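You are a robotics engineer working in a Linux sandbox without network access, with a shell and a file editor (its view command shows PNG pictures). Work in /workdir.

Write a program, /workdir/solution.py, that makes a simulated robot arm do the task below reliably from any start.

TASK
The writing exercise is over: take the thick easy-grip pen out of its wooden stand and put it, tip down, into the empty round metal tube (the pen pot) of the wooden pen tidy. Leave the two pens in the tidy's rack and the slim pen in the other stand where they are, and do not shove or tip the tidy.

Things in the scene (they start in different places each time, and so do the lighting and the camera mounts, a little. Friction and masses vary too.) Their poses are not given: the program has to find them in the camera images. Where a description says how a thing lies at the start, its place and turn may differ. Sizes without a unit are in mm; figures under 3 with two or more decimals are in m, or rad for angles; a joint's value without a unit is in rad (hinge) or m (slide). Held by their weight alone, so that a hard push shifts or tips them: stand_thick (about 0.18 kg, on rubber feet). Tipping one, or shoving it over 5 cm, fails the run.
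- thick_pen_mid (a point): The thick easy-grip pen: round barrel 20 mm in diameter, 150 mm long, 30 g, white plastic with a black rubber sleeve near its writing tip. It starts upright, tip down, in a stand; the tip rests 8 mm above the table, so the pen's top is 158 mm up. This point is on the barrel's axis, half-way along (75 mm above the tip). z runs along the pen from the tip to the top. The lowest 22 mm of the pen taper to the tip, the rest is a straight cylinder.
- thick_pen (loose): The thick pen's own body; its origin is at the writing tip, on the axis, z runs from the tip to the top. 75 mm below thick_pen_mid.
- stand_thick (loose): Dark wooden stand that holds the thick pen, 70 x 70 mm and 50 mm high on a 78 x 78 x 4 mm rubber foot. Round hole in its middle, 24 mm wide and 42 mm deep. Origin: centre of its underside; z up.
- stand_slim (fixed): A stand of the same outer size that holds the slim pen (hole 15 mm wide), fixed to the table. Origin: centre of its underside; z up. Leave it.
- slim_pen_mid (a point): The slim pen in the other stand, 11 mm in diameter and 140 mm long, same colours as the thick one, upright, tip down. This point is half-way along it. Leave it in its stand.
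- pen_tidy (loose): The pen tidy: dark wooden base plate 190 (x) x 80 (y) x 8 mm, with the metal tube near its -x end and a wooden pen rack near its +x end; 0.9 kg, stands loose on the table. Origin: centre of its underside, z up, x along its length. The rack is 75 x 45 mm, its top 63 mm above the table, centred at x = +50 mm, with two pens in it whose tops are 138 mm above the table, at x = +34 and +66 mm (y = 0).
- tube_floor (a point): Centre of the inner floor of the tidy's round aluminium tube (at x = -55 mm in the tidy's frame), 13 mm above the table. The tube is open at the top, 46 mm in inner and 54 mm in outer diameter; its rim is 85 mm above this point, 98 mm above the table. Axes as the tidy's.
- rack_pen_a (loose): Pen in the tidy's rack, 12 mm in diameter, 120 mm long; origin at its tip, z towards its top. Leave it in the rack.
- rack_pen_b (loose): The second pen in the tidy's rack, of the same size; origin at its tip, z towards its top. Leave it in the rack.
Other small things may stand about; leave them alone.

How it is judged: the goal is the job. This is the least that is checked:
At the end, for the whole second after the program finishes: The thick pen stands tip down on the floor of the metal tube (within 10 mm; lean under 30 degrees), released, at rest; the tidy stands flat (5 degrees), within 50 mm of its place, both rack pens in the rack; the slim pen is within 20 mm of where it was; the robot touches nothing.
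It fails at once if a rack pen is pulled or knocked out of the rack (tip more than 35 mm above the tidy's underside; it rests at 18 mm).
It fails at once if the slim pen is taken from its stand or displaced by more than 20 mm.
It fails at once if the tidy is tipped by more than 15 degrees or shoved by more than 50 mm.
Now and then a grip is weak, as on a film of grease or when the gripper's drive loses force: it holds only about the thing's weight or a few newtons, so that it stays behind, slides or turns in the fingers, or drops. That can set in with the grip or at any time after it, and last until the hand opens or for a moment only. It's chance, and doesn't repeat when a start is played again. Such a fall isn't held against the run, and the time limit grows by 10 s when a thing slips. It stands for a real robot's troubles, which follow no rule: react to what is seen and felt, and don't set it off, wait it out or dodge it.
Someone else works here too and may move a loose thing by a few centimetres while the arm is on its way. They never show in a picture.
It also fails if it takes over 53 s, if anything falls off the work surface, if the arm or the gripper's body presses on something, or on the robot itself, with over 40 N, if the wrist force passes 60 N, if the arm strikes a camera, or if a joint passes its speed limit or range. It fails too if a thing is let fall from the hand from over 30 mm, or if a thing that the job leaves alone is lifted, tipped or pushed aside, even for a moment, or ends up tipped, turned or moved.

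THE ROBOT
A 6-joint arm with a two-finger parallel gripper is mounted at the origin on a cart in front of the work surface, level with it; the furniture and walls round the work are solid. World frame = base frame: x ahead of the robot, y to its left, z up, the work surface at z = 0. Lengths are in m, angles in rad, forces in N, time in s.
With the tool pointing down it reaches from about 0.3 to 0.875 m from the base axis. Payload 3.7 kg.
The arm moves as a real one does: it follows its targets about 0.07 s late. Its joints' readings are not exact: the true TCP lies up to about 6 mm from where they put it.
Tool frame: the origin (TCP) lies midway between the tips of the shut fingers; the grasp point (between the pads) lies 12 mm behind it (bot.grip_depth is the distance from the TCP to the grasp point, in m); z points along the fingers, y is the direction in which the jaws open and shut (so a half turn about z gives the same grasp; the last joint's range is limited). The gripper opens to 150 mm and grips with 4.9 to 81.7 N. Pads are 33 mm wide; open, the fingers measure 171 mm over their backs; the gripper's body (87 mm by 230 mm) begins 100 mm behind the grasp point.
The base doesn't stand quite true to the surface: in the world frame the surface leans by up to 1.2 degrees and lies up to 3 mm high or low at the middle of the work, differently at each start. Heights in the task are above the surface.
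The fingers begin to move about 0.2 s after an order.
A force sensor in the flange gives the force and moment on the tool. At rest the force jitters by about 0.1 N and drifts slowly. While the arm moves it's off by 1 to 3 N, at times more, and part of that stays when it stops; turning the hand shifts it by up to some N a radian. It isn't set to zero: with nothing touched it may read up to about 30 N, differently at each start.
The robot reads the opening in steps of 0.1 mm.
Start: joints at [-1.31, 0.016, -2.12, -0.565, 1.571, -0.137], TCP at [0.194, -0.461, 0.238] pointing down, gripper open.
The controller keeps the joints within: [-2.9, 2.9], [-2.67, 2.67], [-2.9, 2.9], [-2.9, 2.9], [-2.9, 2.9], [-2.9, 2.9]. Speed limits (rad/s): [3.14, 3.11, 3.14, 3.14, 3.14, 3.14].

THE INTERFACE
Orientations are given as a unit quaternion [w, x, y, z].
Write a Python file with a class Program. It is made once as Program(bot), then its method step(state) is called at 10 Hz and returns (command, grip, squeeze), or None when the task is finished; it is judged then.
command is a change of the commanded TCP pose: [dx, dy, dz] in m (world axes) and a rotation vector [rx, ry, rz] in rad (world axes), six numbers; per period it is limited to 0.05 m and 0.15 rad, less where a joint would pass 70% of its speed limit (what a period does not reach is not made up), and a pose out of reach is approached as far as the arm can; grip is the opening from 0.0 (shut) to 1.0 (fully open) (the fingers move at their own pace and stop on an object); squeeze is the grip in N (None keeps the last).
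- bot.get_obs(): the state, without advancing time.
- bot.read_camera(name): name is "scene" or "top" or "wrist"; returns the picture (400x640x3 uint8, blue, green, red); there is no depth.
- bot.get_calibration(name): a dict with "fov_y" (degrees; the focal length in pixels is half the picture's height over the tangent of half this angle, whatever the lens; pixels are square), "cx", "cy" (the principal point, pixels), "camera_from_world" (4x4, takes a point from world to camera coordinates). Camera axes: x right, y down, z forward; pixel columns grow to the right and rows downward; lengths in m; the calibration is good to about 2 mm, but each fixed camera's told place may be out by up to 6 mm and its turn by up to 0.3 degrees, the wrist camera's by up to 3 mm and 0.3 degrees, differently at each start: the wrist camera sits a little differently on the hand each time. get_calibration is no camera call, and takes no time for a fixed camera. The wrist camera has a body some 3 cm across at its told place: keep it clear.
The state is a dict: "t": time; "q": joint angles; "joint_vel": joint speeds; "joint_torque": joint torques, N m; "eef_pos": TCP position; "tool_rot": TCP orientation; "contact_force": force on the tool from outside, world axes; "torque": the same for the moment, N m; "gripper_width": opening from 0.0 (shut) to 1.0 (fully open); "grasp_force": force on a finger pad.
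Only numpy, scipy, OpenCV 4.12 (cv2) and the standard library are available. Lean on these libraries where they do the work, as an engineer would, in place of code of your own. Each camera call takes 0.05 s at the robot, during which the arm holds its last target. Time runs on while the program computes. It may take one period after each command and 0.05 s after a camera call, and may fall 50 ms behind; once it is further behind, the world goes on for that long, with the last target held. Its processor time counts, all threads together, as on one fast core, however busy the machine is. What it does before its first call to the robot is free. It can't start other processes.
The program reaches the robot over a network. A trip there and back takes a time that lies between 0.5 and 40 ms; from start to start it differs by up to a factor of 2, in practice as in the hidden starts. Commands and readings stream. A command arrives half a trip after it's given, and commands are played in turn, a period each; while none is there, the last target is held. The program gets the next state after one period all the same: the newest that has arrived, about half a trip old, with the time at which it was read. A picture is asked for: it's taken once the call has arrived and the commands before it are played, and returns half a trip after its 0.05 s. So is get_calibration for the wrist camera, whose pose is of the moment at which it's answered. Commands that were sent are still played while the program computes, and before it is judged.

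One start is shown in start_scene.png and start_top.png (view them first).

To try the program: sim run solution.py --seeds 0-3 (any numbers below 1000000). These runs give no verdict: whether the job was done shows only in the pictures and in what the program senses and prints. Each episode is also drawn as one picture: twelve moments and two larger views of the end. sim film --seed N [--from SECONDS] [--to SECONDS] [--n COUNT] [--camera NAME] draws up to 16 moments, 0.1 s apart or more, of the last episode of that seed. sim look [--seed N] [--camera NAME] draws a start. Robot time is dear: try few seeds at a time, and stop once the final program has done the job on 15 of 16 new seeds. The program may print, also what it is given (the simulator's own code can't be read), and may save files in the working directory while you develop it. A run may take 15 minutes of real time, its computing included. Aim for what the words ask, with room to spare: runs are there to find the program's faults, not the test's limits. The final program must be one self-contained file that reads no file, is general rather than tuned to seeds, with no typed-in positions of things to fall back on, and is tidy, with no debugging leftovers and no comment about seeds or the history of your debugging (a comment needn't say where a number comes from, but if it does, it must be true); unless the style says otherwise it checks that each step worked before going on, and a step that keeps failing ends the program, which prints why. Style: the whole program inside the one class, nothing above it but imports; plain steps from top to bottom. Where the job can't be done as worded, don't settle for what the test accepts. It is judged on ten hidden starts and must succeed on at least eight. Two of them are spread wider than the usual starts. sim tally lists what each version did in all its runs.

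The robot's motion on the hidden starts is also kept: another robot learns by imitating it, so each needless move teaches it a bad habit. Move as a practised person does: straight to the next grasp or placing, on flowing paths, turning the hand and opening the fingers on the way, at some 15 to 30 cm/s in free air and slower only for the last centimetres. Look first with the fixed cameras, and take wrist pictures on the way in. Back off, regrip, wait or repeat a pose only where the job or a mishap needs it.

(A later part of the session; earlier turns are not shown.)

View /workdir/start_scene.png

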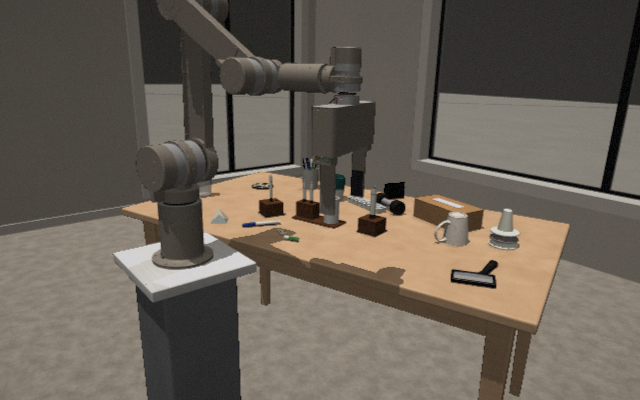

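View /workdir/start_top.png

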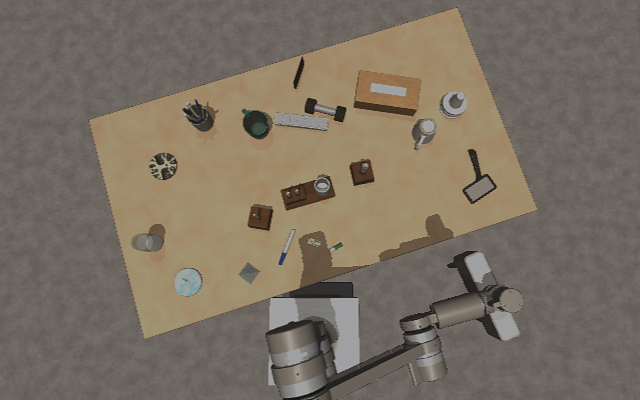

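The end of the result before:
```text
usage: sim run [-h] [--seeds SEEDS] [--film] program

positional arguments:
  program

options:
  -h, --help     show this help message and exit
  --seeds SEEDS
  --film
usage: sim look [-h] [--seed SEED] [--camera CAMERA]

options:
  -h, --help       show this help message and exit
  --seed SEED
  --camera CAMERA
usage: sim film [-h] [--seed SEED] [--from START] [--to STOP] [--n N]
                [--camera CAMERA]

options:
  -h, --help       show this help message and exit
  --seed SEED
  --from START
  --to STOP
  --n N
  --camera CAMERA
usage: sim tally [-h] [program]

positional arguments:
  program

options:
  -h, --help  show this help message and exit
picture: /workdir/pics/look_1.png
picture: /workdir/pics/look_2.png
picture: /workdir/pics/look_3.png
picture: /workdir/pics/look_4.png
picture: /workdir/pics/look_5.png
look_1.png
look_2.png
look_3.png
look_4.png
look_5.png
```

```bash
cd /workdir; python3 -c "
import cv2,numpy as np
a=[cv2.imread(f'pics/look_{i}.png') for i in range(1,6)]
print([x.shape for x in a])
cv2.imwrite('m.png',np.vstack([np.hstack(a[:2]),np.hstack(a[2:4])]))"
```

View /workdir/m.png

View /workdir/pics/look_5.png

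```text
[(400, 640, 3), (400, 640, 3), (400, 640, 3), (400, 640, 3), (400, 640, 3)]
```

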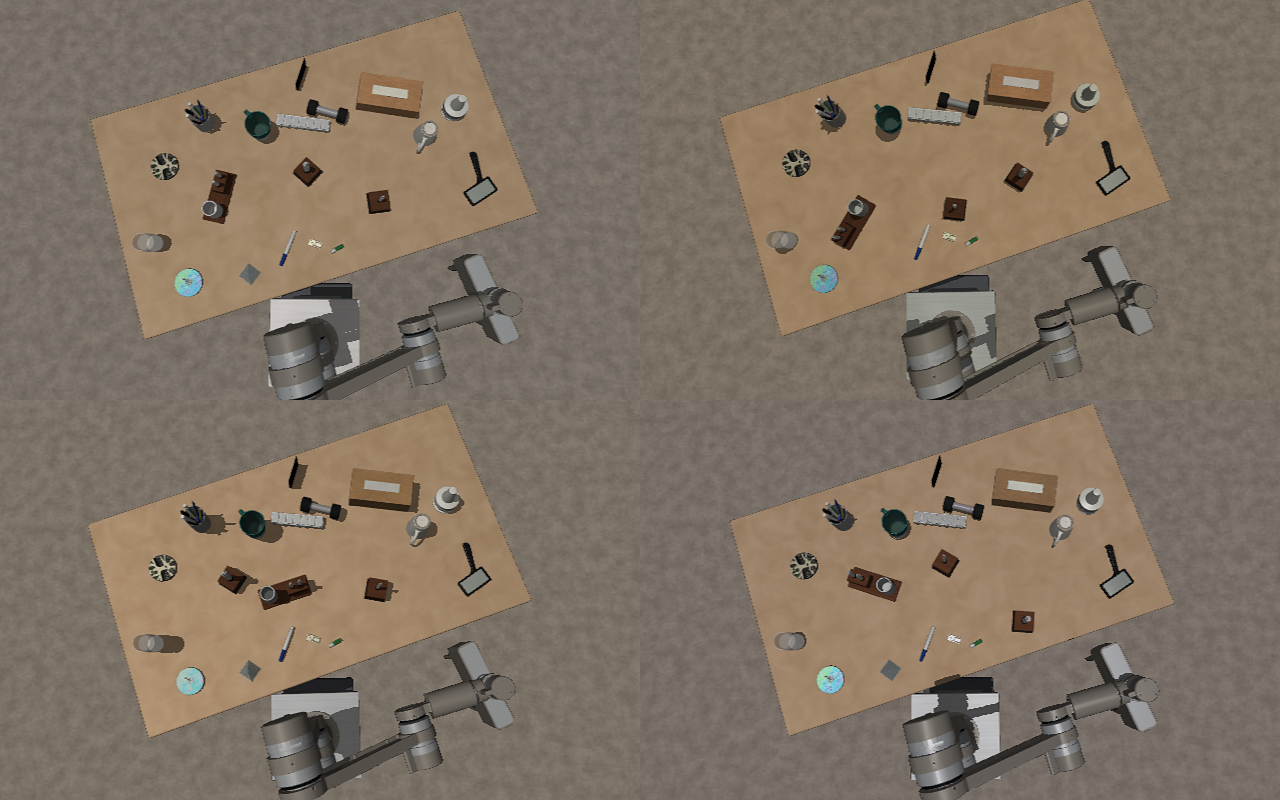

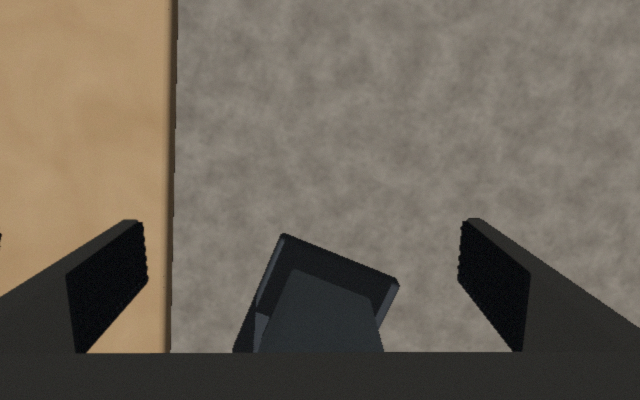

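```bash
cd /workdir; mkdir -p data; cat > probe.py <<'E'
import numpy as np, pickle, os
class Program:
    def __init__(s,bot):
        s.bot=bot
    def step(s,st):
        b=s.bot; d={'st':st}
        for n in ('scene','top','wrist'):
            d[n]=(b.read_camera(n),b.get_calibration(n))
        k=len(os.listdir('/workdir/data'))
        pickle.dump(d,open(f'/workdir/data/s_{int(d["top"][0].astype(int).sum())}.pkl','wb'))
        np.set_printoptions(precision=4,suppress=True)
        print(int(d["top"][0].astype(int).sum()))
        print(st,b.grip_depth,[a for a in dir(b) if a[0]!='_'])
        for n in ('scene','top','wrist'): print(n,d[n][1], np.linalg.inv(d[n][1]['camera_from_world'])[:3,3])
        return None
E
time sim run probe.py --seeds 0-1; ls data pics
```

```text
seed 0: ran (1.57 s)
  peaks (forces smoothed over 0.04 s; joint_speed as a share of its limit): {'wrist_N': 0.04, 'joint_speed': 0.0}
  printed:
    88521433
    {'t': 0.0, 'q': array([-1.3098,  0.0164, -2.1205, -0.5643,  1.5708, -0.1368]), 'joint_vel': array([ 0.0021, -0.0012, -0.0043, -0.0017, -0.0031, -0.0001]), 'joint_torque': array([ -0.0881, -16.9784,  16.8978,  -4.7856,   0.0081,   0.0023]), 'eef_pos': array([ 0.1936, -0.4604,  0.2378]), 'tool_rot': array([-0.0006,  0.8329, -0.5534, -0.0007]), 'contact_force': array([  3.506 ,   6.1756, -10.3083]), 'torque': array([ 0.1976, -0.0176,  0.0577]), 'grasp_force': 0.0, 'gripper_width': 1.0002866666666665} 0.0115 ['PlanningError', 'get_calibration', 'get_obs', 'grip_depth', 'read_camera']
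    scene {'fov_y': 47.832709907607885, 'cx': 326.0672233783278, 'cy': 204.2775702824024, 'camera_from_world': array([[ 0.7525, -0.6575, -0.039 , -0.4123],
           [-0.2076, -0.1806, -0.9614,  0.17  ],
           [ 0.6251,  0.7315, -0.2724,  1.2974],
           [ 0.    ,  0.    ,  0.    ,  1.    ]])} [-0.4654 -1.1894  0.5008]
    top {'fov_y': 49.837485378510905, 'cx': 323.97787251155677, 'cy': 194.50824941341205, 'camera_from_world': array([[ 0.0026, -1.    , -0.0092, -0.0332],
           [-0.9892, -0.0012, -0.1468,  0.5257],
           [ 0.1468,  0.0095, -0.9891,  1.5239],
           [ 0.    ,  0.    ,  0.    ,  1.    ]])} [ 0.2965 -0.0469  1.5842]
    wrist {'fov_y': 48.011770765445924, 'cx': 313.6976356133544, 'cy': 196.39688353228797, 'camera_from_world': array([[-0.922 , -0.3872, -0.0005, -0.006 ],
           [-0.3774,  0.8983,  0.225 ,  0.4586],
           [-0.0867,  0.2077, -0.9744,  0.5619],
           [ 0.    ,  0.    ,  0.    ,  1.    ]])} [ 0.2163 -0.531   0.4443]
seed 1: ran (1.52 s)
  peaks (forces smoothed over 0.04 s; joint_speed as a share of its limit): {'wrist_N': 0.03, 'joint_speed': 0.0}
  printed:
    86949251
    {'t': 0.0, 'q': array([-1.3098,  0.0162, -2.1196, -0.5643,  1.5708, -0.1368]), 'joint_vel': array([-0.0007, -0.0016, -0.0031, -0.0002,  0.0043,  0.0032]), 'joint_torque': array([  0.2796, -20.9254,  18.3282,  -4.7782,   0.0418,   0.0057]), 'eef_pos': array([ 0.1937, -0.4608,  0.2383]), 'tool_rot': array([-0.0002,  0.8329, -0.5535, -0.0003]), 'contact_force': array([ 0.7641, -6.2887, -2.669 ]), 'torque': array([0.0216, 0.0074, 0.0043]), 'grasp_force': 0.0, 'gripper_width': 1.0002866666666665} 0.0115 ['PlanningError', 'get_calibration', 'get_obs', 'grip_depth', 'read_camera']
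    scene {'fov_y': 47.832709907607885, 'cx': 326.0672233783278, 'cy': 204.2775702824024, 'camera_from_world': array([[ 0.7549, -0.6557, -0.0153, -0.423 ],
           [-0.2033, -0.2117, -0.956 ,  0.1704],
           [ 0.6236,  0.7247, -0.2931,  1.2744],
           [ 0.    ,  0.    ,  0.    ,  1.    ]])} [-0.4407 -1.1649  0.53  ]
    top {'fov_y': 49.837485378510905, 'cx': 323.97787251155677, 'cy': 194.50824941341205, 'camera_from_world': array([[-0.0191, -0.9998,  0.0043, -0.0389],
           [-0.9938,  0.0185, -0.1097,  0.4938],
           [ 0.1096, -0.0064, -0.994 ,  1.535 ],
           [ 0.    ,  0.    ,  0.    ,  1.    ]])} [ 0.3218 -0.0383  1.58  ]
    wrist {'fov_y': 48.011770765445924, 'cx': 313.6976356133544, 'cy': 196.39688353228797, 'camera_from_world': array([[-0.922 , -0.3872, -0.0003, -0.006 ],
           [-0.3775,  0.8986,  0.2238,  0.4593],
           [-0.0864,  0.2065, -0.9746,  0.5621],
           [ 0.    ,  0.    ,  0.    ,  1.    ]])} [ 0.2163 -0.5311  0.445 ]
2 run
data:
s_86949251.pkl
s_88521433.pkl

pics:
look_1.png
look_2.png
look_3.png
look_4.png
look_5.png

real	0m7.266s
user	0m0.057s
sys	0m0.020s
```

```bash
cd /workdir; python3 -c "
import cv2,numpy as np,pickle
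d=pickle.load(open('data/s_88521433.pkl','rb'));e=pickle.load(open('data/s_86949251.pkl','rb'))
z=lambda im:cv2.resize(im,None,fx=5,fy=5,interpolation=cv2.INTER_CUBIC)
cv2.imwrite('m.png',np.vstack([z(d['top'][0][140:240,170:420]),z(e['top'][0][150:260,170:420])]))
cv2.imwrite('m2.png',np.vstack([z(d['scene'][0][150:260,200:450]),z(e['scene'][0][140:250,200:450])]))
"
```

View /workdir/m.png

View /workdir/m2.png

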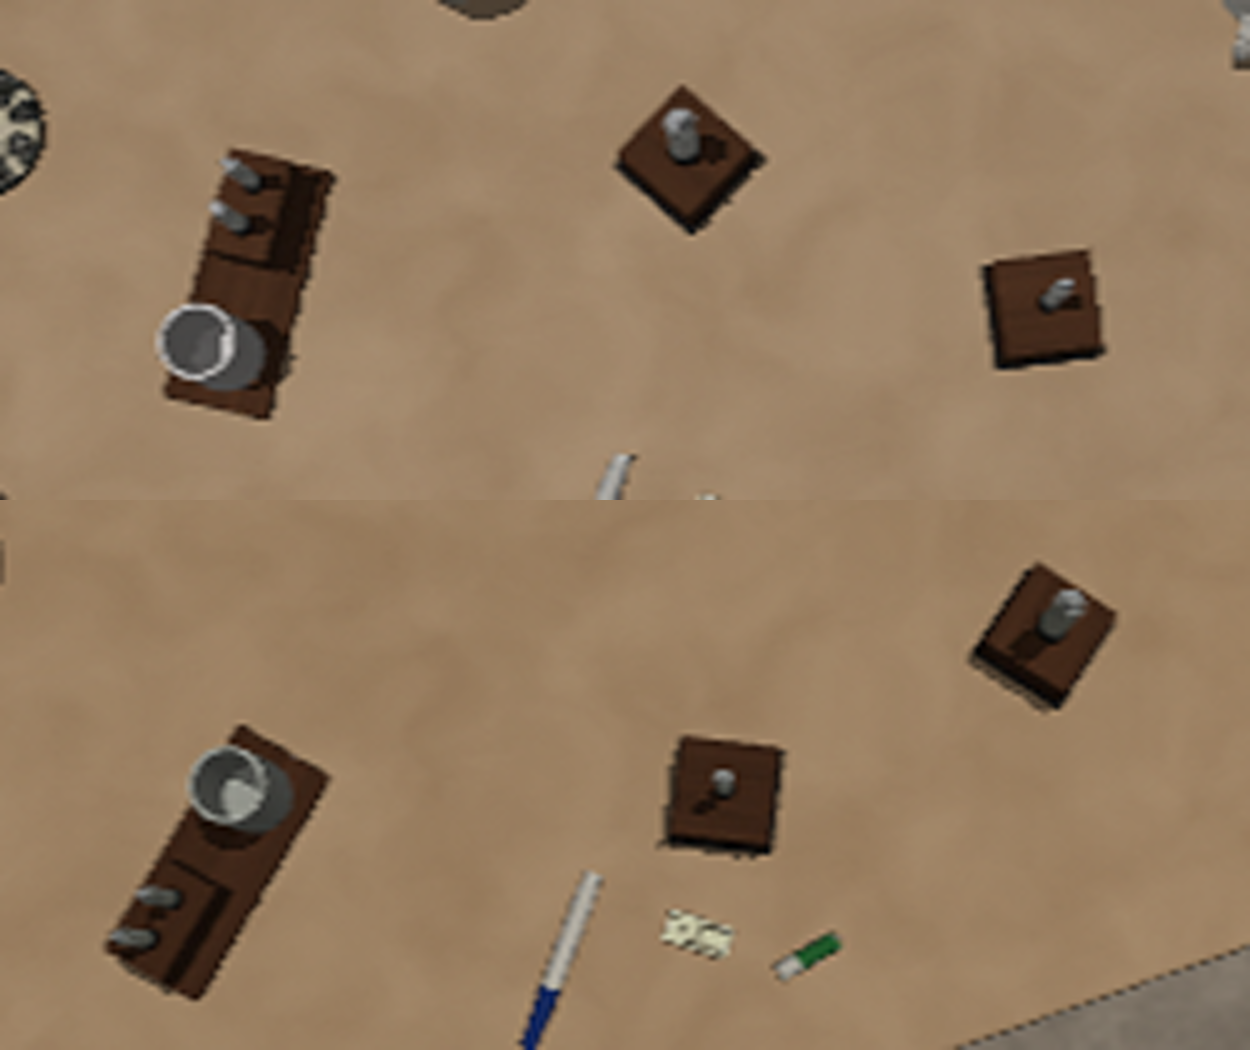

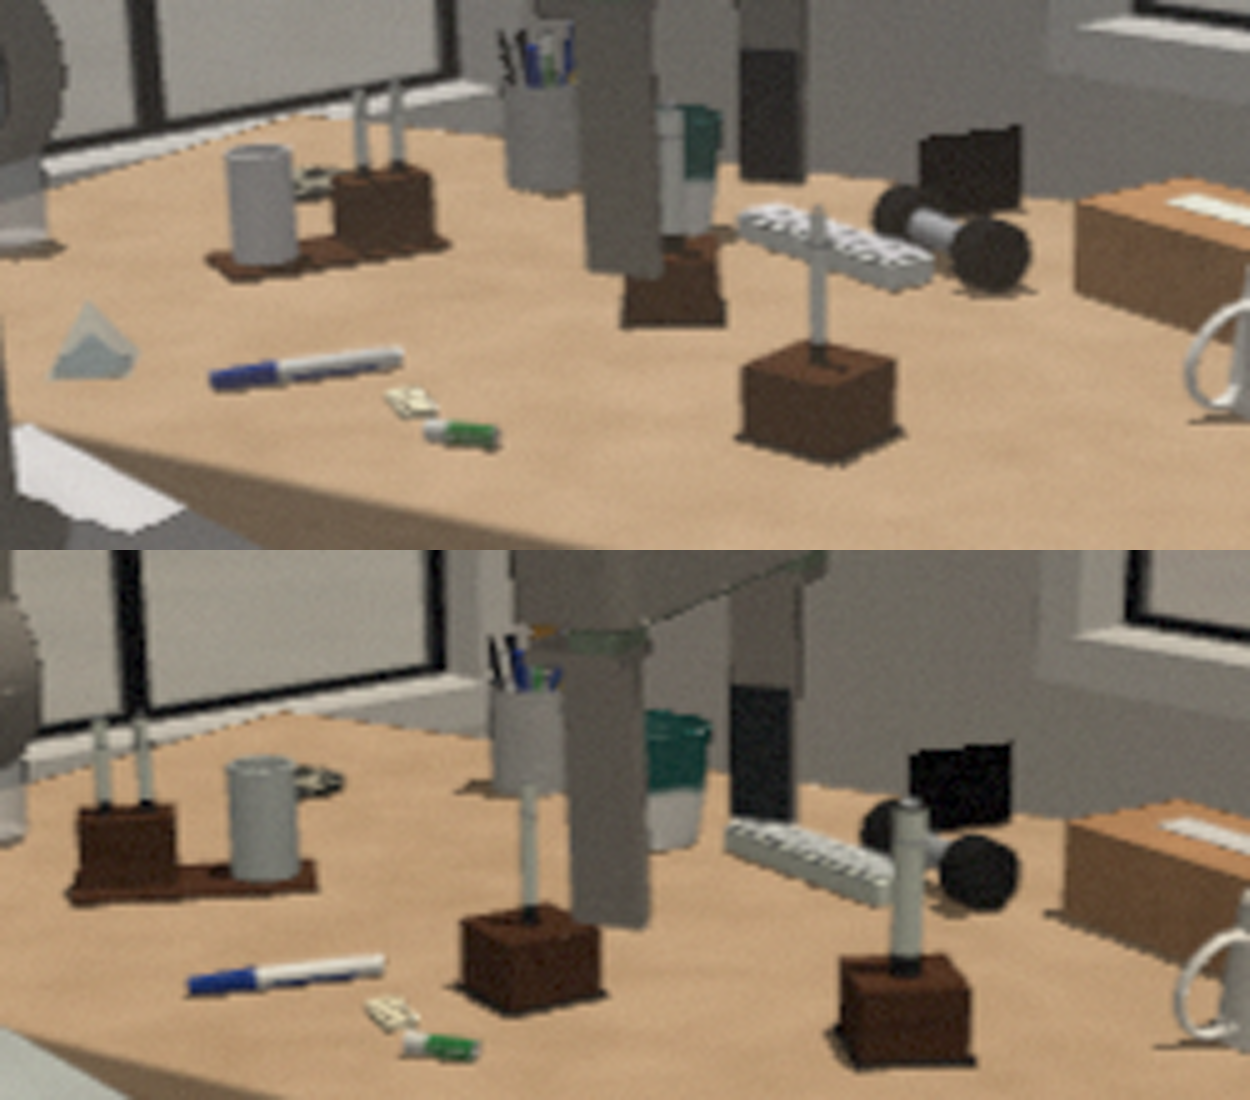

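```bash
cd /workdir; cat > rec.py <<'E'
import numpy as np, pickle, cv2
from scipy.spatial.transform import Rotation as Ro
class Program:
    def __init__(s,bot):
        s.bot=bot; s.g=s.run(); s.log=[]; s.pics=[]
    def step(s,st):
        s.st=st; s.log.append(st)
        r=next(s.g,None)
        if r is not None: s.log[-1]=dict(st,cmd=r)
        else: pickle.dump((s.log,s.pics),open(f'/workdir/data/rec_{s.id}.pkl','wb'))
        return r
    def pic(s,n='wrist',tag=''):
        a=s.bot.get_obs(); im=s.bot.read_camera(n); b=s.bot.get_obs(); c=s.bot.get_calibration(n); d=s.bot.get_obs()
        s.pics.append(dict(n=n,a=a,b=b,d=d,im=im,c=c,tag=tag)); return im,c
    def back(s,c,uv,z):
        f=200/np.tan(np.radians(c['fov_y']/2)); T=np.linalg.inv(c['camera_from_world'])
        d=T[:3,:3]@[(uv[0]-c['cx'])/f,(uv[1]-c['cy'])/f,1]; return T[:3,3]+d*(z-T[2,3])/d[2]
    def R(s,yaw,tilt=0): return Ro.from_euler('z',yaw)*Ro.from_euler('x',np.pi)*Ro.from_euler('y',tilt)
    def go(s,p,R,v=.25,every=0,hold=4):
        p=np.array(p); rv=(R*s.r.inv()).as_rotvec(); d=p-s.p
        n=int(max(np.linalg.norm(d)/v,np.linalg.norm(rv)/.8)*15)+2
        u=np.diff((1-np.cos(np.linspace(0,np.pi,n+1)))/2)
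        for i,k in enumerate(u):
            if every and i%every==every-1: s.pic(tag='mv')
            yield np.r_[d*k,rv*k],s.grip,30
        s.p=p;s.r=R
        for i in range(hold): yield np.zeros(6),s.grip,30
    def run(s):
        s.p=s.st['eef_pos'].copy(); s.r=Ro.from_quat(s.st['tool_rot'],scalar_first=True); s.grip=1
        im,c=s.pic('top'); s.pic(); s.id=int(im.astype(int).sum())
        f=im.astype(float); m=((f[...,2]>1.4*f[...,1])&(f[...,2]<110)).astype(np.uint8)
        m=cv2.morphologyEx(m,cv2.MORPH_CLOSE,np.ones((5,5)))
        n,l,stt,ce=cv2.connectedComponentsWithStats(m); print(stt)
        if ce is not None: pass
        pen,tube={88521433:((308,171),(209,208)),86949251:((379,175),(215,207))}[min((88521433,86949251),key=lambda k:abs(k-s.id))]
        pen=s.back(c,pen,.05); tube=s.back(c,tube,.098); print(pen,tube)
        a=np.arctan2(pen[1],pen[0]); b=np.arctan2(tube[1],tube[0]); s.grip=.45
        yield from s.go([pen[0],pen[1],.27],s.R(a),every=4); s.pic(tag='pen'); s.pic('top'); s.pic('scene')
        for dx,dy,dyaw,t in((.0,.14,0,0),(0,-.16,.5,.15),(-.08,0,-.8,-.2),(0,0,0,0)):
            yield from s.go([pen[0]+dx,pen[1]+dy,.27],s.R(a+dyaw,t),every=4); s.pic(tag='pen')
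        yield from s.go([pen[0],pen[1],.18],s.R(a),every=3); s.pic(tag='pen')
        yield from s.go([pen[0],pen[1],.12],s.R(a)); s.pic(tag='pen')
        s.grip=0
        for i in range(12): yield np.zeros(6),0,30
        s.pic(tag='held')
        yield from s.go([pen[0],pen[1],.30],s.R(a),every=4); s.pic(tag='held')
        yield from s.go([tube[0],tube[1],.30],s.R(b),every=4); s.pic(tag='tube');s.pic('top'); s.pic('scene')
        yield from s.go([tube[0],tube[1],.23],s.R(b)); s.pic(tag='tube')
        yield from s.go([tube[0],tube[1],.13],s.R(b)); s.pic(tag='tube')
        s.grip=.4
        for i in range(10): yield np.zeros(6),.4,30
        s.pic(tag='rel')
        yield from s.go([tube[0],tube[1],.22],s.R(b)); s.pic(tag='rel');s.pic('scene')
E
sim run rec.py --seeds 0; ls data pics
```

```text
seed 0: ran (32.87 s)
  peaks (forces smoothed over 0.04 s; joint_speed as a share of its limit): {'wrist_N': 3.7, 'joint_speed': 0.28}
  printed:
    [[     0      0    640    400 254380]
     [   303     66      1      1      1]
     [   302     69      1      1      1]
     [   301     73      1      1      1]
     [   299     75      2      5      5]
     [   298     82      1      1      1]
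     [   299     85      1      1      1]
     [   359    109      1      1      1]
     [   366    110      7      1      7]
     [   376    111      1      1      1]
     [   192    115      1      1      1]
     [   391    114      1      1      1]
     [   398    115      3      1      3]
     [   195    116      2      2      2]
     [   405    116      5      1      5]
     [   412    117      2      1      2]
     [   198    118      1      1      1]
     [   199    120      4      4     11]
     [   294    157     27     28    345]
     [   203    170     33     54    802]
     [   368    190     22     23    420]
     [   405    334      3      1      3]
     [   322    337      1      1      1]
     [   315    391      4      2      4]]
    [0.61040916 0.02603825 0.05      ] [0.46899637 0.36761126 0.098     ]
seed 0 drawn, picture: /workdir/pics/film_3_0.png
1 run
data:
rec_88520355.pkl
s_86949251.pkl
s_88521433.pkl

pics:
film_3_0.png
look_1.png
look_2.png
look_3.png
look_4.png
look_5.png
```

View /workdir/pics/film_3_0.png

```bash
cd /workdir; python3 -c "
import cv2,numpy as np,pickle
log,P=pickle.load(open('data/rec_88520355.pkl','rb'))
np.set_printoptions(precision=4,suppress=True,linewidth=150)
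for i,p in enumerate(P): print(i,p['n'],p['tag'],round(p['a']['t'],3),round(p['b']['t'],3),round(p['d']['t'],3),p['b']['eef_pos'],p['b']['gripper_width'],p['b']['grasp_force'])
S=[p['im'] for p in P if p['n']=='wrist' and p['tag'] not in('mv','')]
S+=[S[0]*0]*(-len(S)%6)
for k in range(0,len(S),6): cv2.imwrite(f'm{k//6}.png',np.vstack([np.hstack(S[i:i+2]) for i in range(k,k+6,2)]))
"
```

View /workdir/m0.png

View /workdir/m1.png

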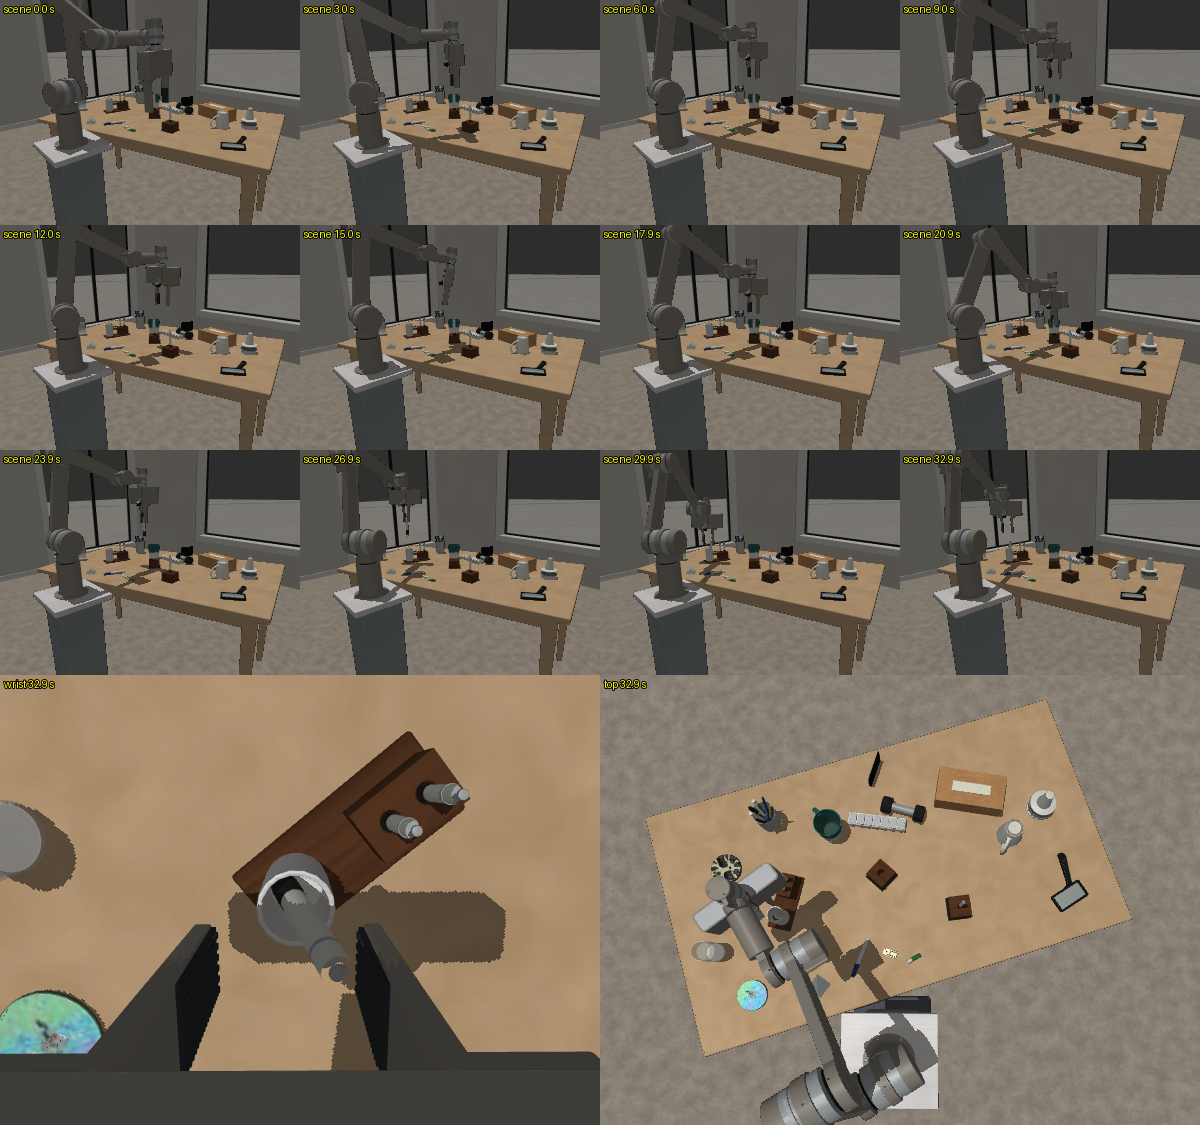

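```text
0 top  0.0 0.067 0.067 [ 0.1936 -0.4604  0.2378] 1.0002866666666665 0.0
1 wrist  0.067 0.15 0.175 [ 0.1936 -0.4604  0.2378] 1.0002866666666665 0.0
2 wrist mv 0.475 0.558 0.583 [ 0.199  -0.4548  0.2388] 0.8622133333333334 0.0
3 wrist mv 0.983 1.067 1.092 [ 0.224  -0.4256  0.241 ] 0.45097333333333334 0.0
4 wrist mv 1.492 1.575 1.6 [ 0.266  -0.3765  0.2442] 0.44998000000000005 0.0
5 wrist mv 2.0 2.083 2.108 [ 0.3208 -0.3127  0.2484] 0.44998000000000005 0.0
6 wrist mv 2.508 2.592 2.617 [ 0.3833 -0.2391  0.2534] 0.44998000000000005 0.0
7 wrist mv 3.017 3.1 3.125 [ 0.4484 -0.164   0.2583] 0.44998000000000005 0.0
8 wrist mv 3.525 3.6 3.633 [ 0.508  -0.0949  0.2629] 0.44998000000000005 0.0
9 wrist mv 4.033 4.108 4.142 [ 0.5586 -0.0358  0.2668] 0.44998000000000005 0.0
10 wrist mv 4.542 4.617 4.65 [0.5939 0.0062 0.2691] 0.44998000000000005 0.0
11 wrist mv 5.05 5.125 5.158 [0.6097 0.0247 0.2705] 0.44998000000000005 0.0
12 wrist pen 5.658 5.742 5.775 [0.6105 0.0254 0.2708] 0.44998000000000005 0.0
13 top  5.775 5.85 5.85 [0.6105 0.0255 0.2707] 0.44998000000000005 0.0
14 scene  5.85 5.933 5.933 [0.6105 0.0256 0.2707] 0.44998000000000005 0.0
15 wrist mv 6.233 6.317 6.35 [0.6106 0.053  0.2708] 0.44998000000000005 0.0
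16 wrist mv 6.75 6.833 6.858 [0.6105 0.1357 0.2708] 0.44998000000000005 0.0
17 wrist pen 7.558 7.642 7.667 [0.6106 0.1656 0.2705] 0.44998000000000005 0.0
18 wrist mv 7.967 8.05 8.075 [0.6103 0.1498 0.2703] 0.44998000000000005 0.0
19 wrist mv 8.475 8.558 8.583 [0.6104 0.0854 0.2706] 0.44998000000000005 0.0
20 wrist mv 8.983 9.067 9.092 [ 0.6106 -0.0054  0.2708] 0.44998000000000005 0.0
21 wrist mv 9.492 9.575 9.6 [ 0.6102 -0.0878  0.2714] 0.44998000000000005 0.0
22 wrist mv 10.0 10.083 10.108 [ 0.6108 -0.1312  0.2712] 0.44998000000000005 0.0
23 wrist pen 10.608 10.692 10.717 [ 0.6107 -0.1344  0.2709] 0.44998000000000005 0.0
24 wrist mv 11.017 11.092 11.125 [ 0.6088 -0.1309  0.2704] 0.44998000000000005 0.0
25 wrist mv 11.525 11.6 11.633 [ 0.5987 -0.1105  0.2707] 0.44998000000000005 0.0
26 wrist mv 12.033 12.108 12.142 [ 0.5822 -0.0788  0.2698] 0.44998000000000005 0.0
27 wrist mv 12.542 12.625 12.658 [ 0.5638 -0.0421  0.2701] 0.44998000000000005 0.0
28 wrist mv 13.058 13.142 13.175 [ 0.5469 -0.0082  0.2702] 0.44998000000000005 0.0
29 wrist mv 13.575 13.658 13.692 [0.5349 0.0159 0.2703] 0.44998000000000005 0.0
30 wrist pen 14.492 14.575 14.6 [0.5306 0.0255 0.2708] 0.44998000000000005 0.0
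31 wrist mv 14.9 14.983 15.008 [0.5361 0.0256 0.2714] 0.44998000000000005 0.0
32 wrist mv 15.408 15.492 15.517 [0.5588 0.0257 0.2708] 0.44998000000000005 0.0
33 wrist mv 15.917 16.0 16.025 [0.5874 0.0256 0.2707] 0.44998000000000005 0.0
34 wrist mv 16.425 16.508 16.533 [0.6072 0.0254 0.2708] 0.44998000000000005 0.0
35 wrist pen 17.133 17.217 17.242 [0.6106 0.0255 0.2708] 0.44998000000000005 0.0
36 wrist mv 17.442 17.525 17.55 [0.6112 0.0254 0.2564] 0.44998000000000005 0.0
37 wrist mv 17.85 17.933 17.958 [0.6098 0.0256 0.1985] 0.44998000000000005 0.0
38 wrist pen 18.558 18.633 18.667 [0.6105 0.0256 0.1804] 0.44998000000000005 0.0
39 wrist pen 19.567 19.642 19.675 [0.6106 0.0256 0.121 ] 0.44998000000000005 0.0
40 wrist held 20.875 20.95 20.983 [0.6107 0.0255 0.121 ] 0.12913333333333332 29.979269094765186
41 wrist mv 21.283 21.358 21.392 [0.6108 0.0255 0.1449] 0.12913333333333332 29.980116533115506
42 wrist mv 21.792 21.875 21.908 [0.6113 0.0255 0.2328] 0.12913333333333332 29.980140645056963
43 wrist mv 22.308 22.392 22.425 [0.6105 0.0255 0.2961] 0.12913333333333332 29.980288767255843
44 wrist held 22.925 23.008 23.042 [0.6104 0.0256 0.3004] 0.12913333333333332 29.980247486382723
45 wrist mv 23.342 23.425 23.45 [0.6051 0.0375 0.3006] 0.12913333333333332 29.97990444302559
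46 wrist mv 23.85 23.933 23.958 [0.5831 0.0916 0.3009] 0.12913333333333332 29.979909975081682
47 wrist mv 24.358 24.442 24.467 [0.5498 0.1721 0.3008] 0.12913333333333332 29.979403987526894
48 wrist mv 24.867 24.95 24.975 [0.5135 0.2589 0.3011] 0.12913333333333332 29.979307358153164
49 wrist mv 25.375 25.458 25.483 [0.4849 0.3299 0.3012] 0.12913333333333332 29.979855744168162
50 wrist mv 25.883 25.967 25.992 [0.4698 0.3656 0.3006] 0.12913333333333332 29.980175918899477
51 wrist tube 26.492 26.575 26.6 [0.4692 0.367  0.3008] 0.12913333333333332 29.980333247222006
52 top  26.6 26.683 26.683 [0.4692 0.367  0.3008] 0.12913333333333332 29.98034938238561
53 scene  26.683 26.758 26.758 [0.4691 0.3671 0.3007] 0.12913333333333332 29.98035517986864
54 wrist tube 27.758 27.833 27.867 [0.4691 0.3671 0.2306] 0.12913333333333332 29.98029476031661
55 wrist tube 29.067 29.142 29.175 [0.4691 0.3671 0.1307] 0.12913333333333332 29.980322713963687
56 wrist rel 30.175 30.25 30.283 [0.4692 0.3671 0.1308] 0.4003133333333333 0.012407344474922866
57 wrist rel 31.383 31.458 31.492 [0.4692 0.3671 0.2208] 0.4003133333333333 0.0
58 scene  31.492 31.567 31.567 [0.4692 0.3671 0.2208] 0.4003133333333333 0.0
```

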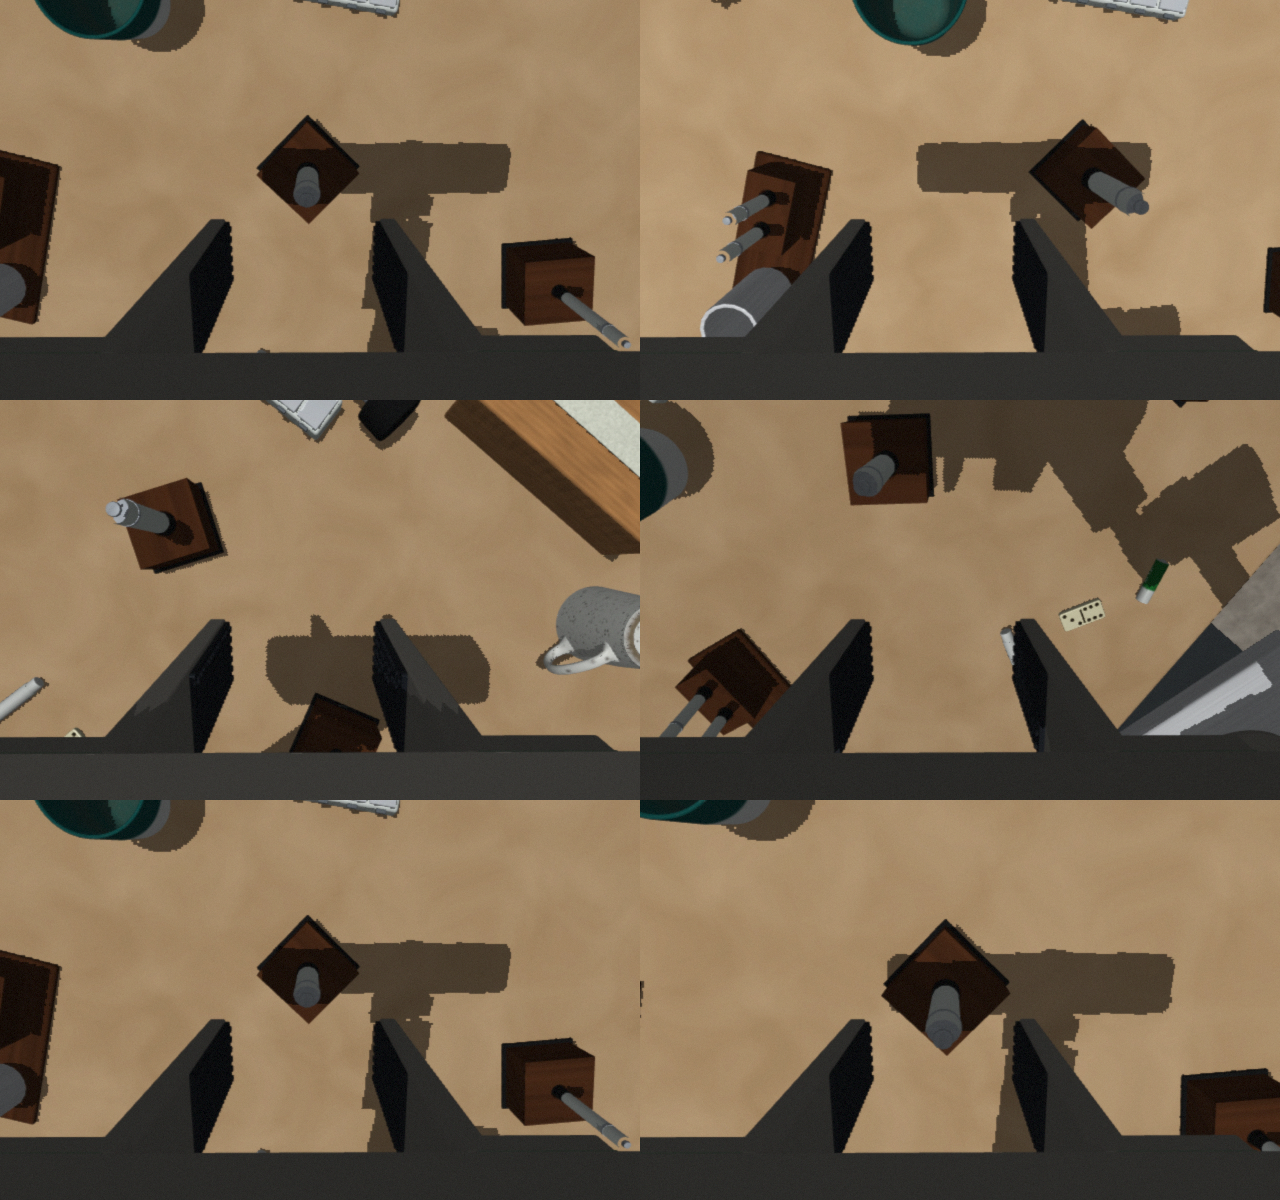

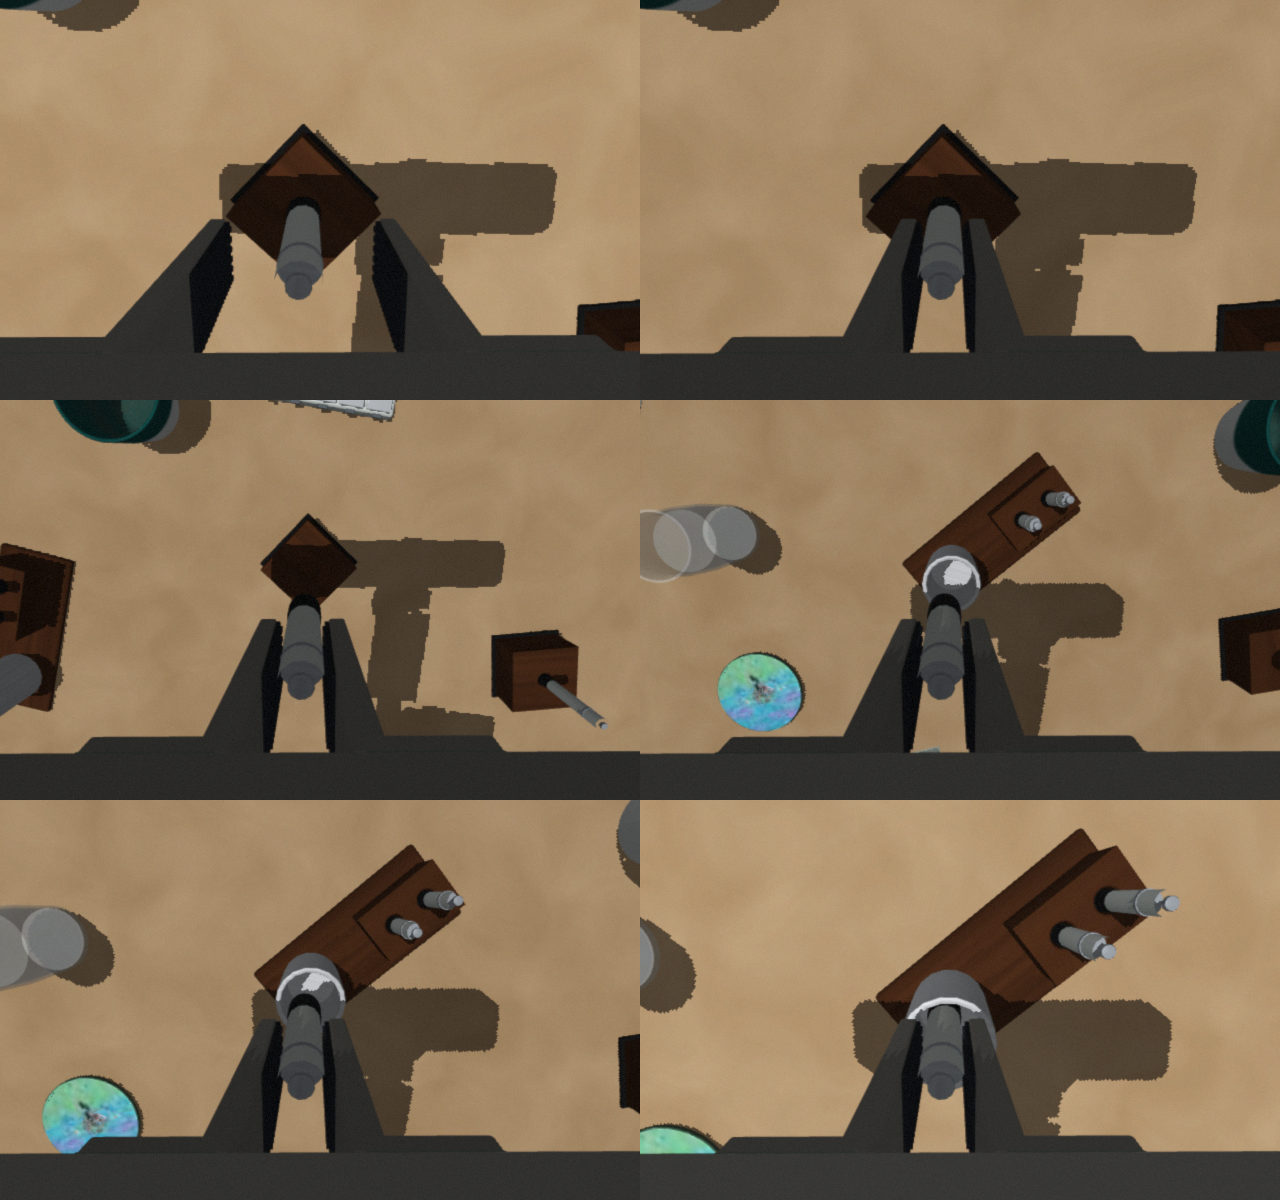

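```bash
cd /workdir; cat > kin.py <<'E'
import cv2,numpy as np,pickle
from scipy.spatial.transform import Rotation as Ro
from scipy.optimize import least_squares
np.set_printoptions(precision=4,suppress=True,linewidth=150)
log,P=pickle.load(open('data/rec_88520355.pkl','rb'))
Q=np.array([s['q'] for s in log]);X=np.array([s['eef_pos'] for s in log]);R=Ro.from_quat([s['tool_rot'] for s in log],scalar_first=True)
print(Q.min(0),Q.max(0))
import itertools
E=lambda a,t:Ro.from_euler(a,t)
best=[]
for s in itertools.product((1,-1),repeat=5):
    A=E('z',Q[:,0])*E('y',s[0]*Q[:,1]+s[1]*Q[:,2]+s[2]*Q[:,3])
    for ax5,ax6 in itertools.permutations('xyz',2):
        B=A*E(ax5,s[3]*Q[:,4])*E(ax6,s[4]*Q[:,5]); D=B.inv()*R; m=D.mean()
        best.append(((D*m.inv()).magnitude().max(),s,ax5,ax6,m.as_matrix().round(2).tolist()))
best.sort(key=lambda b:b[0]); [print(b) for b in best[:4]]
_,s,a5,a6,_=best[0]
F=[E('z',Q[:,0])];F.append(F[-1]*E('y',s[0]*Q[:,1]));F.append(F[-1]*E('y',s[1]*Q[:,2]));F.append(F[-1]*E('y',s[2]*Q[:,3]));F.append(F[-1]*E(a5,s[3]*Q[:,4]))
cols=[F[0].apply([0,0,1]),F[0].apply([0,1,0]),F[0].apply([1,0,0]),F[1].apply([0,0,1]),F[1].apply([1,0,0]),F[2].apply([0,0,1]),F[2].apply([1,0,0]),F[3].apply(np.eye(3)['xyz'.index(a5)]),R.apply([0,0,1])]
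A=np.stack([c.ravel() for c in cols],1);w=np.linalg.lstsq(A,X.ravel(),rcond=None)[0];print(w,np.abs(A@w-X.ravel()).max())
for i in (1,12,17,23,30,39,57):
    p=P[i];T=np.eye(4);T[:3,:3]=Ro.from_quat(p['d']['tool_rot'],scalar_first=True).as_matrix();T[:3,3]=p['d']['eef_pos']
    M=np.linalg.inv(p['c']['camera_from_world']@T);print(M[:3,3],Ro.from_matrix(M[:3,:3]).as_euler('ZXY',degrees=True))
for s in log[150:250:2]: print(round(s['t'],2),s['eef_pos'],s['contact_force'],round(s['gripper_width']*150,1),round(s['grasp_force'],1))
z=lambda im:cv2.resize(np.clip(im*1.6,0,255).astype(np.uint8),None,fx=3,fy=3,interpolation=cv2.INTER_CUBIC)
cv2.imwrite('m.png',np.vstack([np.hstack([z(P[i]['im'][130:310,230:380]) for i in r]) for r in((38,39,44),(51,54,56))]))
E
python3 kin.py
```

View /workdir/m.png

```text
[-1.3098 -0.1345 -2.219  -0.8739  1.5698 -0.9169] [ 0.5492  0.4595 -1.69   -0.1835  1.6916  0.6073]
(np.float64(1.3322676295501877e-15), (1, -1, 1, 1, -1), 'z', 'y', [[-0.0, -1.0, -0.0], [0.0, 0.0, -1.0], [1.0, -0.0, 0.0]])
(np.float64(0.15472949636848812), (1, -1, 1, -1, -1), 'y', 'z', [[1.0, -0.0, -0.01], [-0.0, -1.0, 0.02], [-0.01, -0.02, -1.0]])
(np.float64(0.15472949636848815), (1, -1, 1, 1, 1), 'y', 'z', [[-1.0, -0.0, -0.02], [0.0, -1.0, 0.01], [-0.02, 0.01, 1.0]])
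(np.float64(0.21894952842189208), (1, -1, 1, -1, 1), 'z', 'y', [[0.0, 1.0, -0.03], [-0.01, 0.03, 1.0], [1.0, 0.0, 0.01]])
[ 0.2746  0.0682  0.      0.4156 -0.      0.3268 -0.      0.2126  0.2768] 7.632783294297951e-16
[ 0.0735  0.0063 -0.2067] [ 90.0067 -12.9024  -0.0163]
[ 0.0735  0.0063 -0.2067] [ 90.0077 -12.901   -0.0162]
[ 0.0735  0.0063 -0.2067] [ 90.0066 -12.9025  -0.0166]
[ 0.0735  0.0063 -0.2067] [ 90.0059 -12.9024  -0.0162]
[ 0.0735  0.0063 -0.2067] [ 90.0066 -12.9023  -0.0162]
[ 0.0735  0.0063 -0.2067] [ 90.0064 -12.902   -0.0164]
[ 0.0735  0.0063 -0.2067] [ 90.0067 -12.9023  -0.0162]
19.17 [0.61   0.0256 0.1255] [ -8.5715   1.2911 -11.3776] 67.5 0.0
19.37 [0.6103 0.0256 0.1202] [ -8.6978   0.8471 -11.1196] 67.5 0.0
19.57 [0.6106 0.0256 0.121 ] [ -7.888    1.2263 -10.4778] 67.5 0.0
19.88 [0.6106 0.0256 0.121 ] [ -8.0379   1.4184 -10.5423] 67.5 0.0
20.07 [0.6106 0.0255 0.121 ] [ -7.9157   1.4817 -10.5488] 44.0 0.0
20.27 [0.6106 0.0255 0.121 ] [ -7.969    0.9932 -10.7471] 19.4 30.0
20.48 [0.6107 0.0255 0.121 ] [ -7.8591   1.1562 -10.6985] 19.4 30.0
20.68 [0.6107 0.0255 0.121 ] [ -7.9172   1.1226 -10.8196] 19.4 30.0
20.88 [0.6107 0.0255 0.121 ] [ -7.902    1.0006 -10.6566] 19.4 30.0
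21.18 [0.6102 0.0255 0.1245] [ -8.2939   1.2643 -11.5894] 19.4 30.0
21.49 [0.6108 0.0255 0.1514] [ -8.5381   1.5205 -13.9156] 19.4 30.0
21.69 [0.6099 0.0256 0.189 ] [ -9.1449   1.5965 -10.4168] 19.4 30.0
22.01 [0.6101 0.0255 0.2379] [ -8.0605   2.0418 -13.8745] 19.4 30.0
22.21 [0.6101 0.0255 0.2742] [ -7.9422   1.5318 -10.7502] 19.4 30.0
22.52 [0.6102 0.0255 0.2972] [ -7.7332   1.4861 -11.398 ] 19.4 30.0
22.73 [0.6103 0.0255 0.2998] [ -8.0383   0.8245 -11.557 ] 19.4 30.0
22.93 [0.6103 0.0256 0.3002] [ -7.8391   1.415  -11.2866] 19.4 30.0
23.24 [0.6102 0.0267 0.3013] [ -8.3381   0.4833 -10.5919] 19.4 30.0
23.55 [0.6043 0.0405 0.3009] [ -6.9079  -0.4795 -10.5869] 19.4 30.0
23.75 [0.5949 0.063  0.3005] [ -9.0699   0.758  -10.8033] 19.4 30.0
24.06 [0.5814 0.0964 0.3011] [ -7.9253  -3.0495 -12.0784] 19.4 30.0
24.26 [0.5658 0.1333 0.3005] [ -7.6248  -1.0789 -11.0301] 19.4 30.0
24.57 [0.5474 0.1782 0.3009] [-7.2733 -4.4575 -9.8781] 19.4 30.0
24.77 [0.5301 0.2202 0.3006] [-10.4944  -3.0845 -11.3457] 19.4 30.0
25.07 [0.5113 0.2648 0.3012] [ -7.7778  -6.3595 -11.4963] 19.4 30.0
25.27 [0.497  0.3012 0.3014] [ -9.6424  -4.4685 -10.0264] 19.4 30.0
25.58 [0.4831 0.3338 0.3008] [ -7.7535  -7.0651 -11.4197] 19.4 30.0
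25.78 [0.4745 0.3549 0.301 ] [ -9.8781  -4.1865 -10.6124] 19.4 30.0
26.09 [0.4695 0.3661 0.3006] [ -9.3612  -5.8104 -10.1372] 19.4 30.0
26.29 [0.4693 0.3669 0.3008] [ -9.5667  -5.7711 -10.935 ] 19.4 30.0
26.49 [0.4693 0.3669 0.3008] [ -9.6138  -5.751  -10.5892] 19.4 30.0
26.96 [0.4701 0.3677 0.296 ] [-9.9452 -5.5166 -9.0761] 19.4 30.0
27.16 [0.4693 0.3672 0.2639] [ -9.8831  -6.0253 -10.2753] 19.4 30.0
27.36 [0.468  0.3664 0.2329] [-10.0145  -5.5265 -12.3313] 19.4 30.0
27.56 [0.4688 0.3669 0.2296] [ -9.658  -5.142 -10.567] 19.4 30.0
27.76 [0.4691 0.3671 0.2305] [ -9.9306  -5.0076 -10.8578] 19.4 30.0
28.07 [0.4707 0.368  0.2286] [-9.1991 -5.2976 -8.9843] 19.4 30.0
28.27 [0.47   0.3676 0.1993] [-11.1288  -5.2887 -10.8291] 19.4 30.0
28.47 [0.4692 0.3671 0.16  ] [-10.2025  -5.9108 -11.5786] 19.4 30.0
28.67 [0.4685 0.3667 0.1331] [ -9.2318  -5.0035 -11.6371] 19.4 30.0
28.87 [0.469  0.367  0.1303] [ -9.8676  -4.4721 -10.7931] 19.4 30.0
29.07 [0.4691 0.3671 0.1307] [ -9.8225  -5.1923 -10.6618] 19.4 30.0
29.38 [0.4691 0.3671 0.1307] [ -9.8667  -5.0693 -10.8195] 19.4 30.0
29.57 [0.4691 0.3671 0.1307] [ -9.9067  -5.1266 -10.5309] 42.8 0.0
29.77 [0.4692 0.3671 0.1308] [ -9.8387  -4.8438 -10.4208] 59.6 0.0
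29.98 [0.4692 0.3671 0.1308] [ -9.7553  -4.6333 -10.4339] 60.0 0.0
30.18 [0.4692 0.3671 0.1308] [ -9.6227  -4.8168 -10.5322] 60.0 0.0
30.48 [0.4686 0.3667 0.1359] [ -9.5642  -5.0926 -11.8698] 60.0 0.0
30.68 [0.469 0.367 0.168] [-10.3355  -5.4898 -10.3158] 60.0 0.0
30.88 [0.4701 0.3677 0.2075] [-10.2711  -5.6358 -10.0254] 60.0 0.0
```

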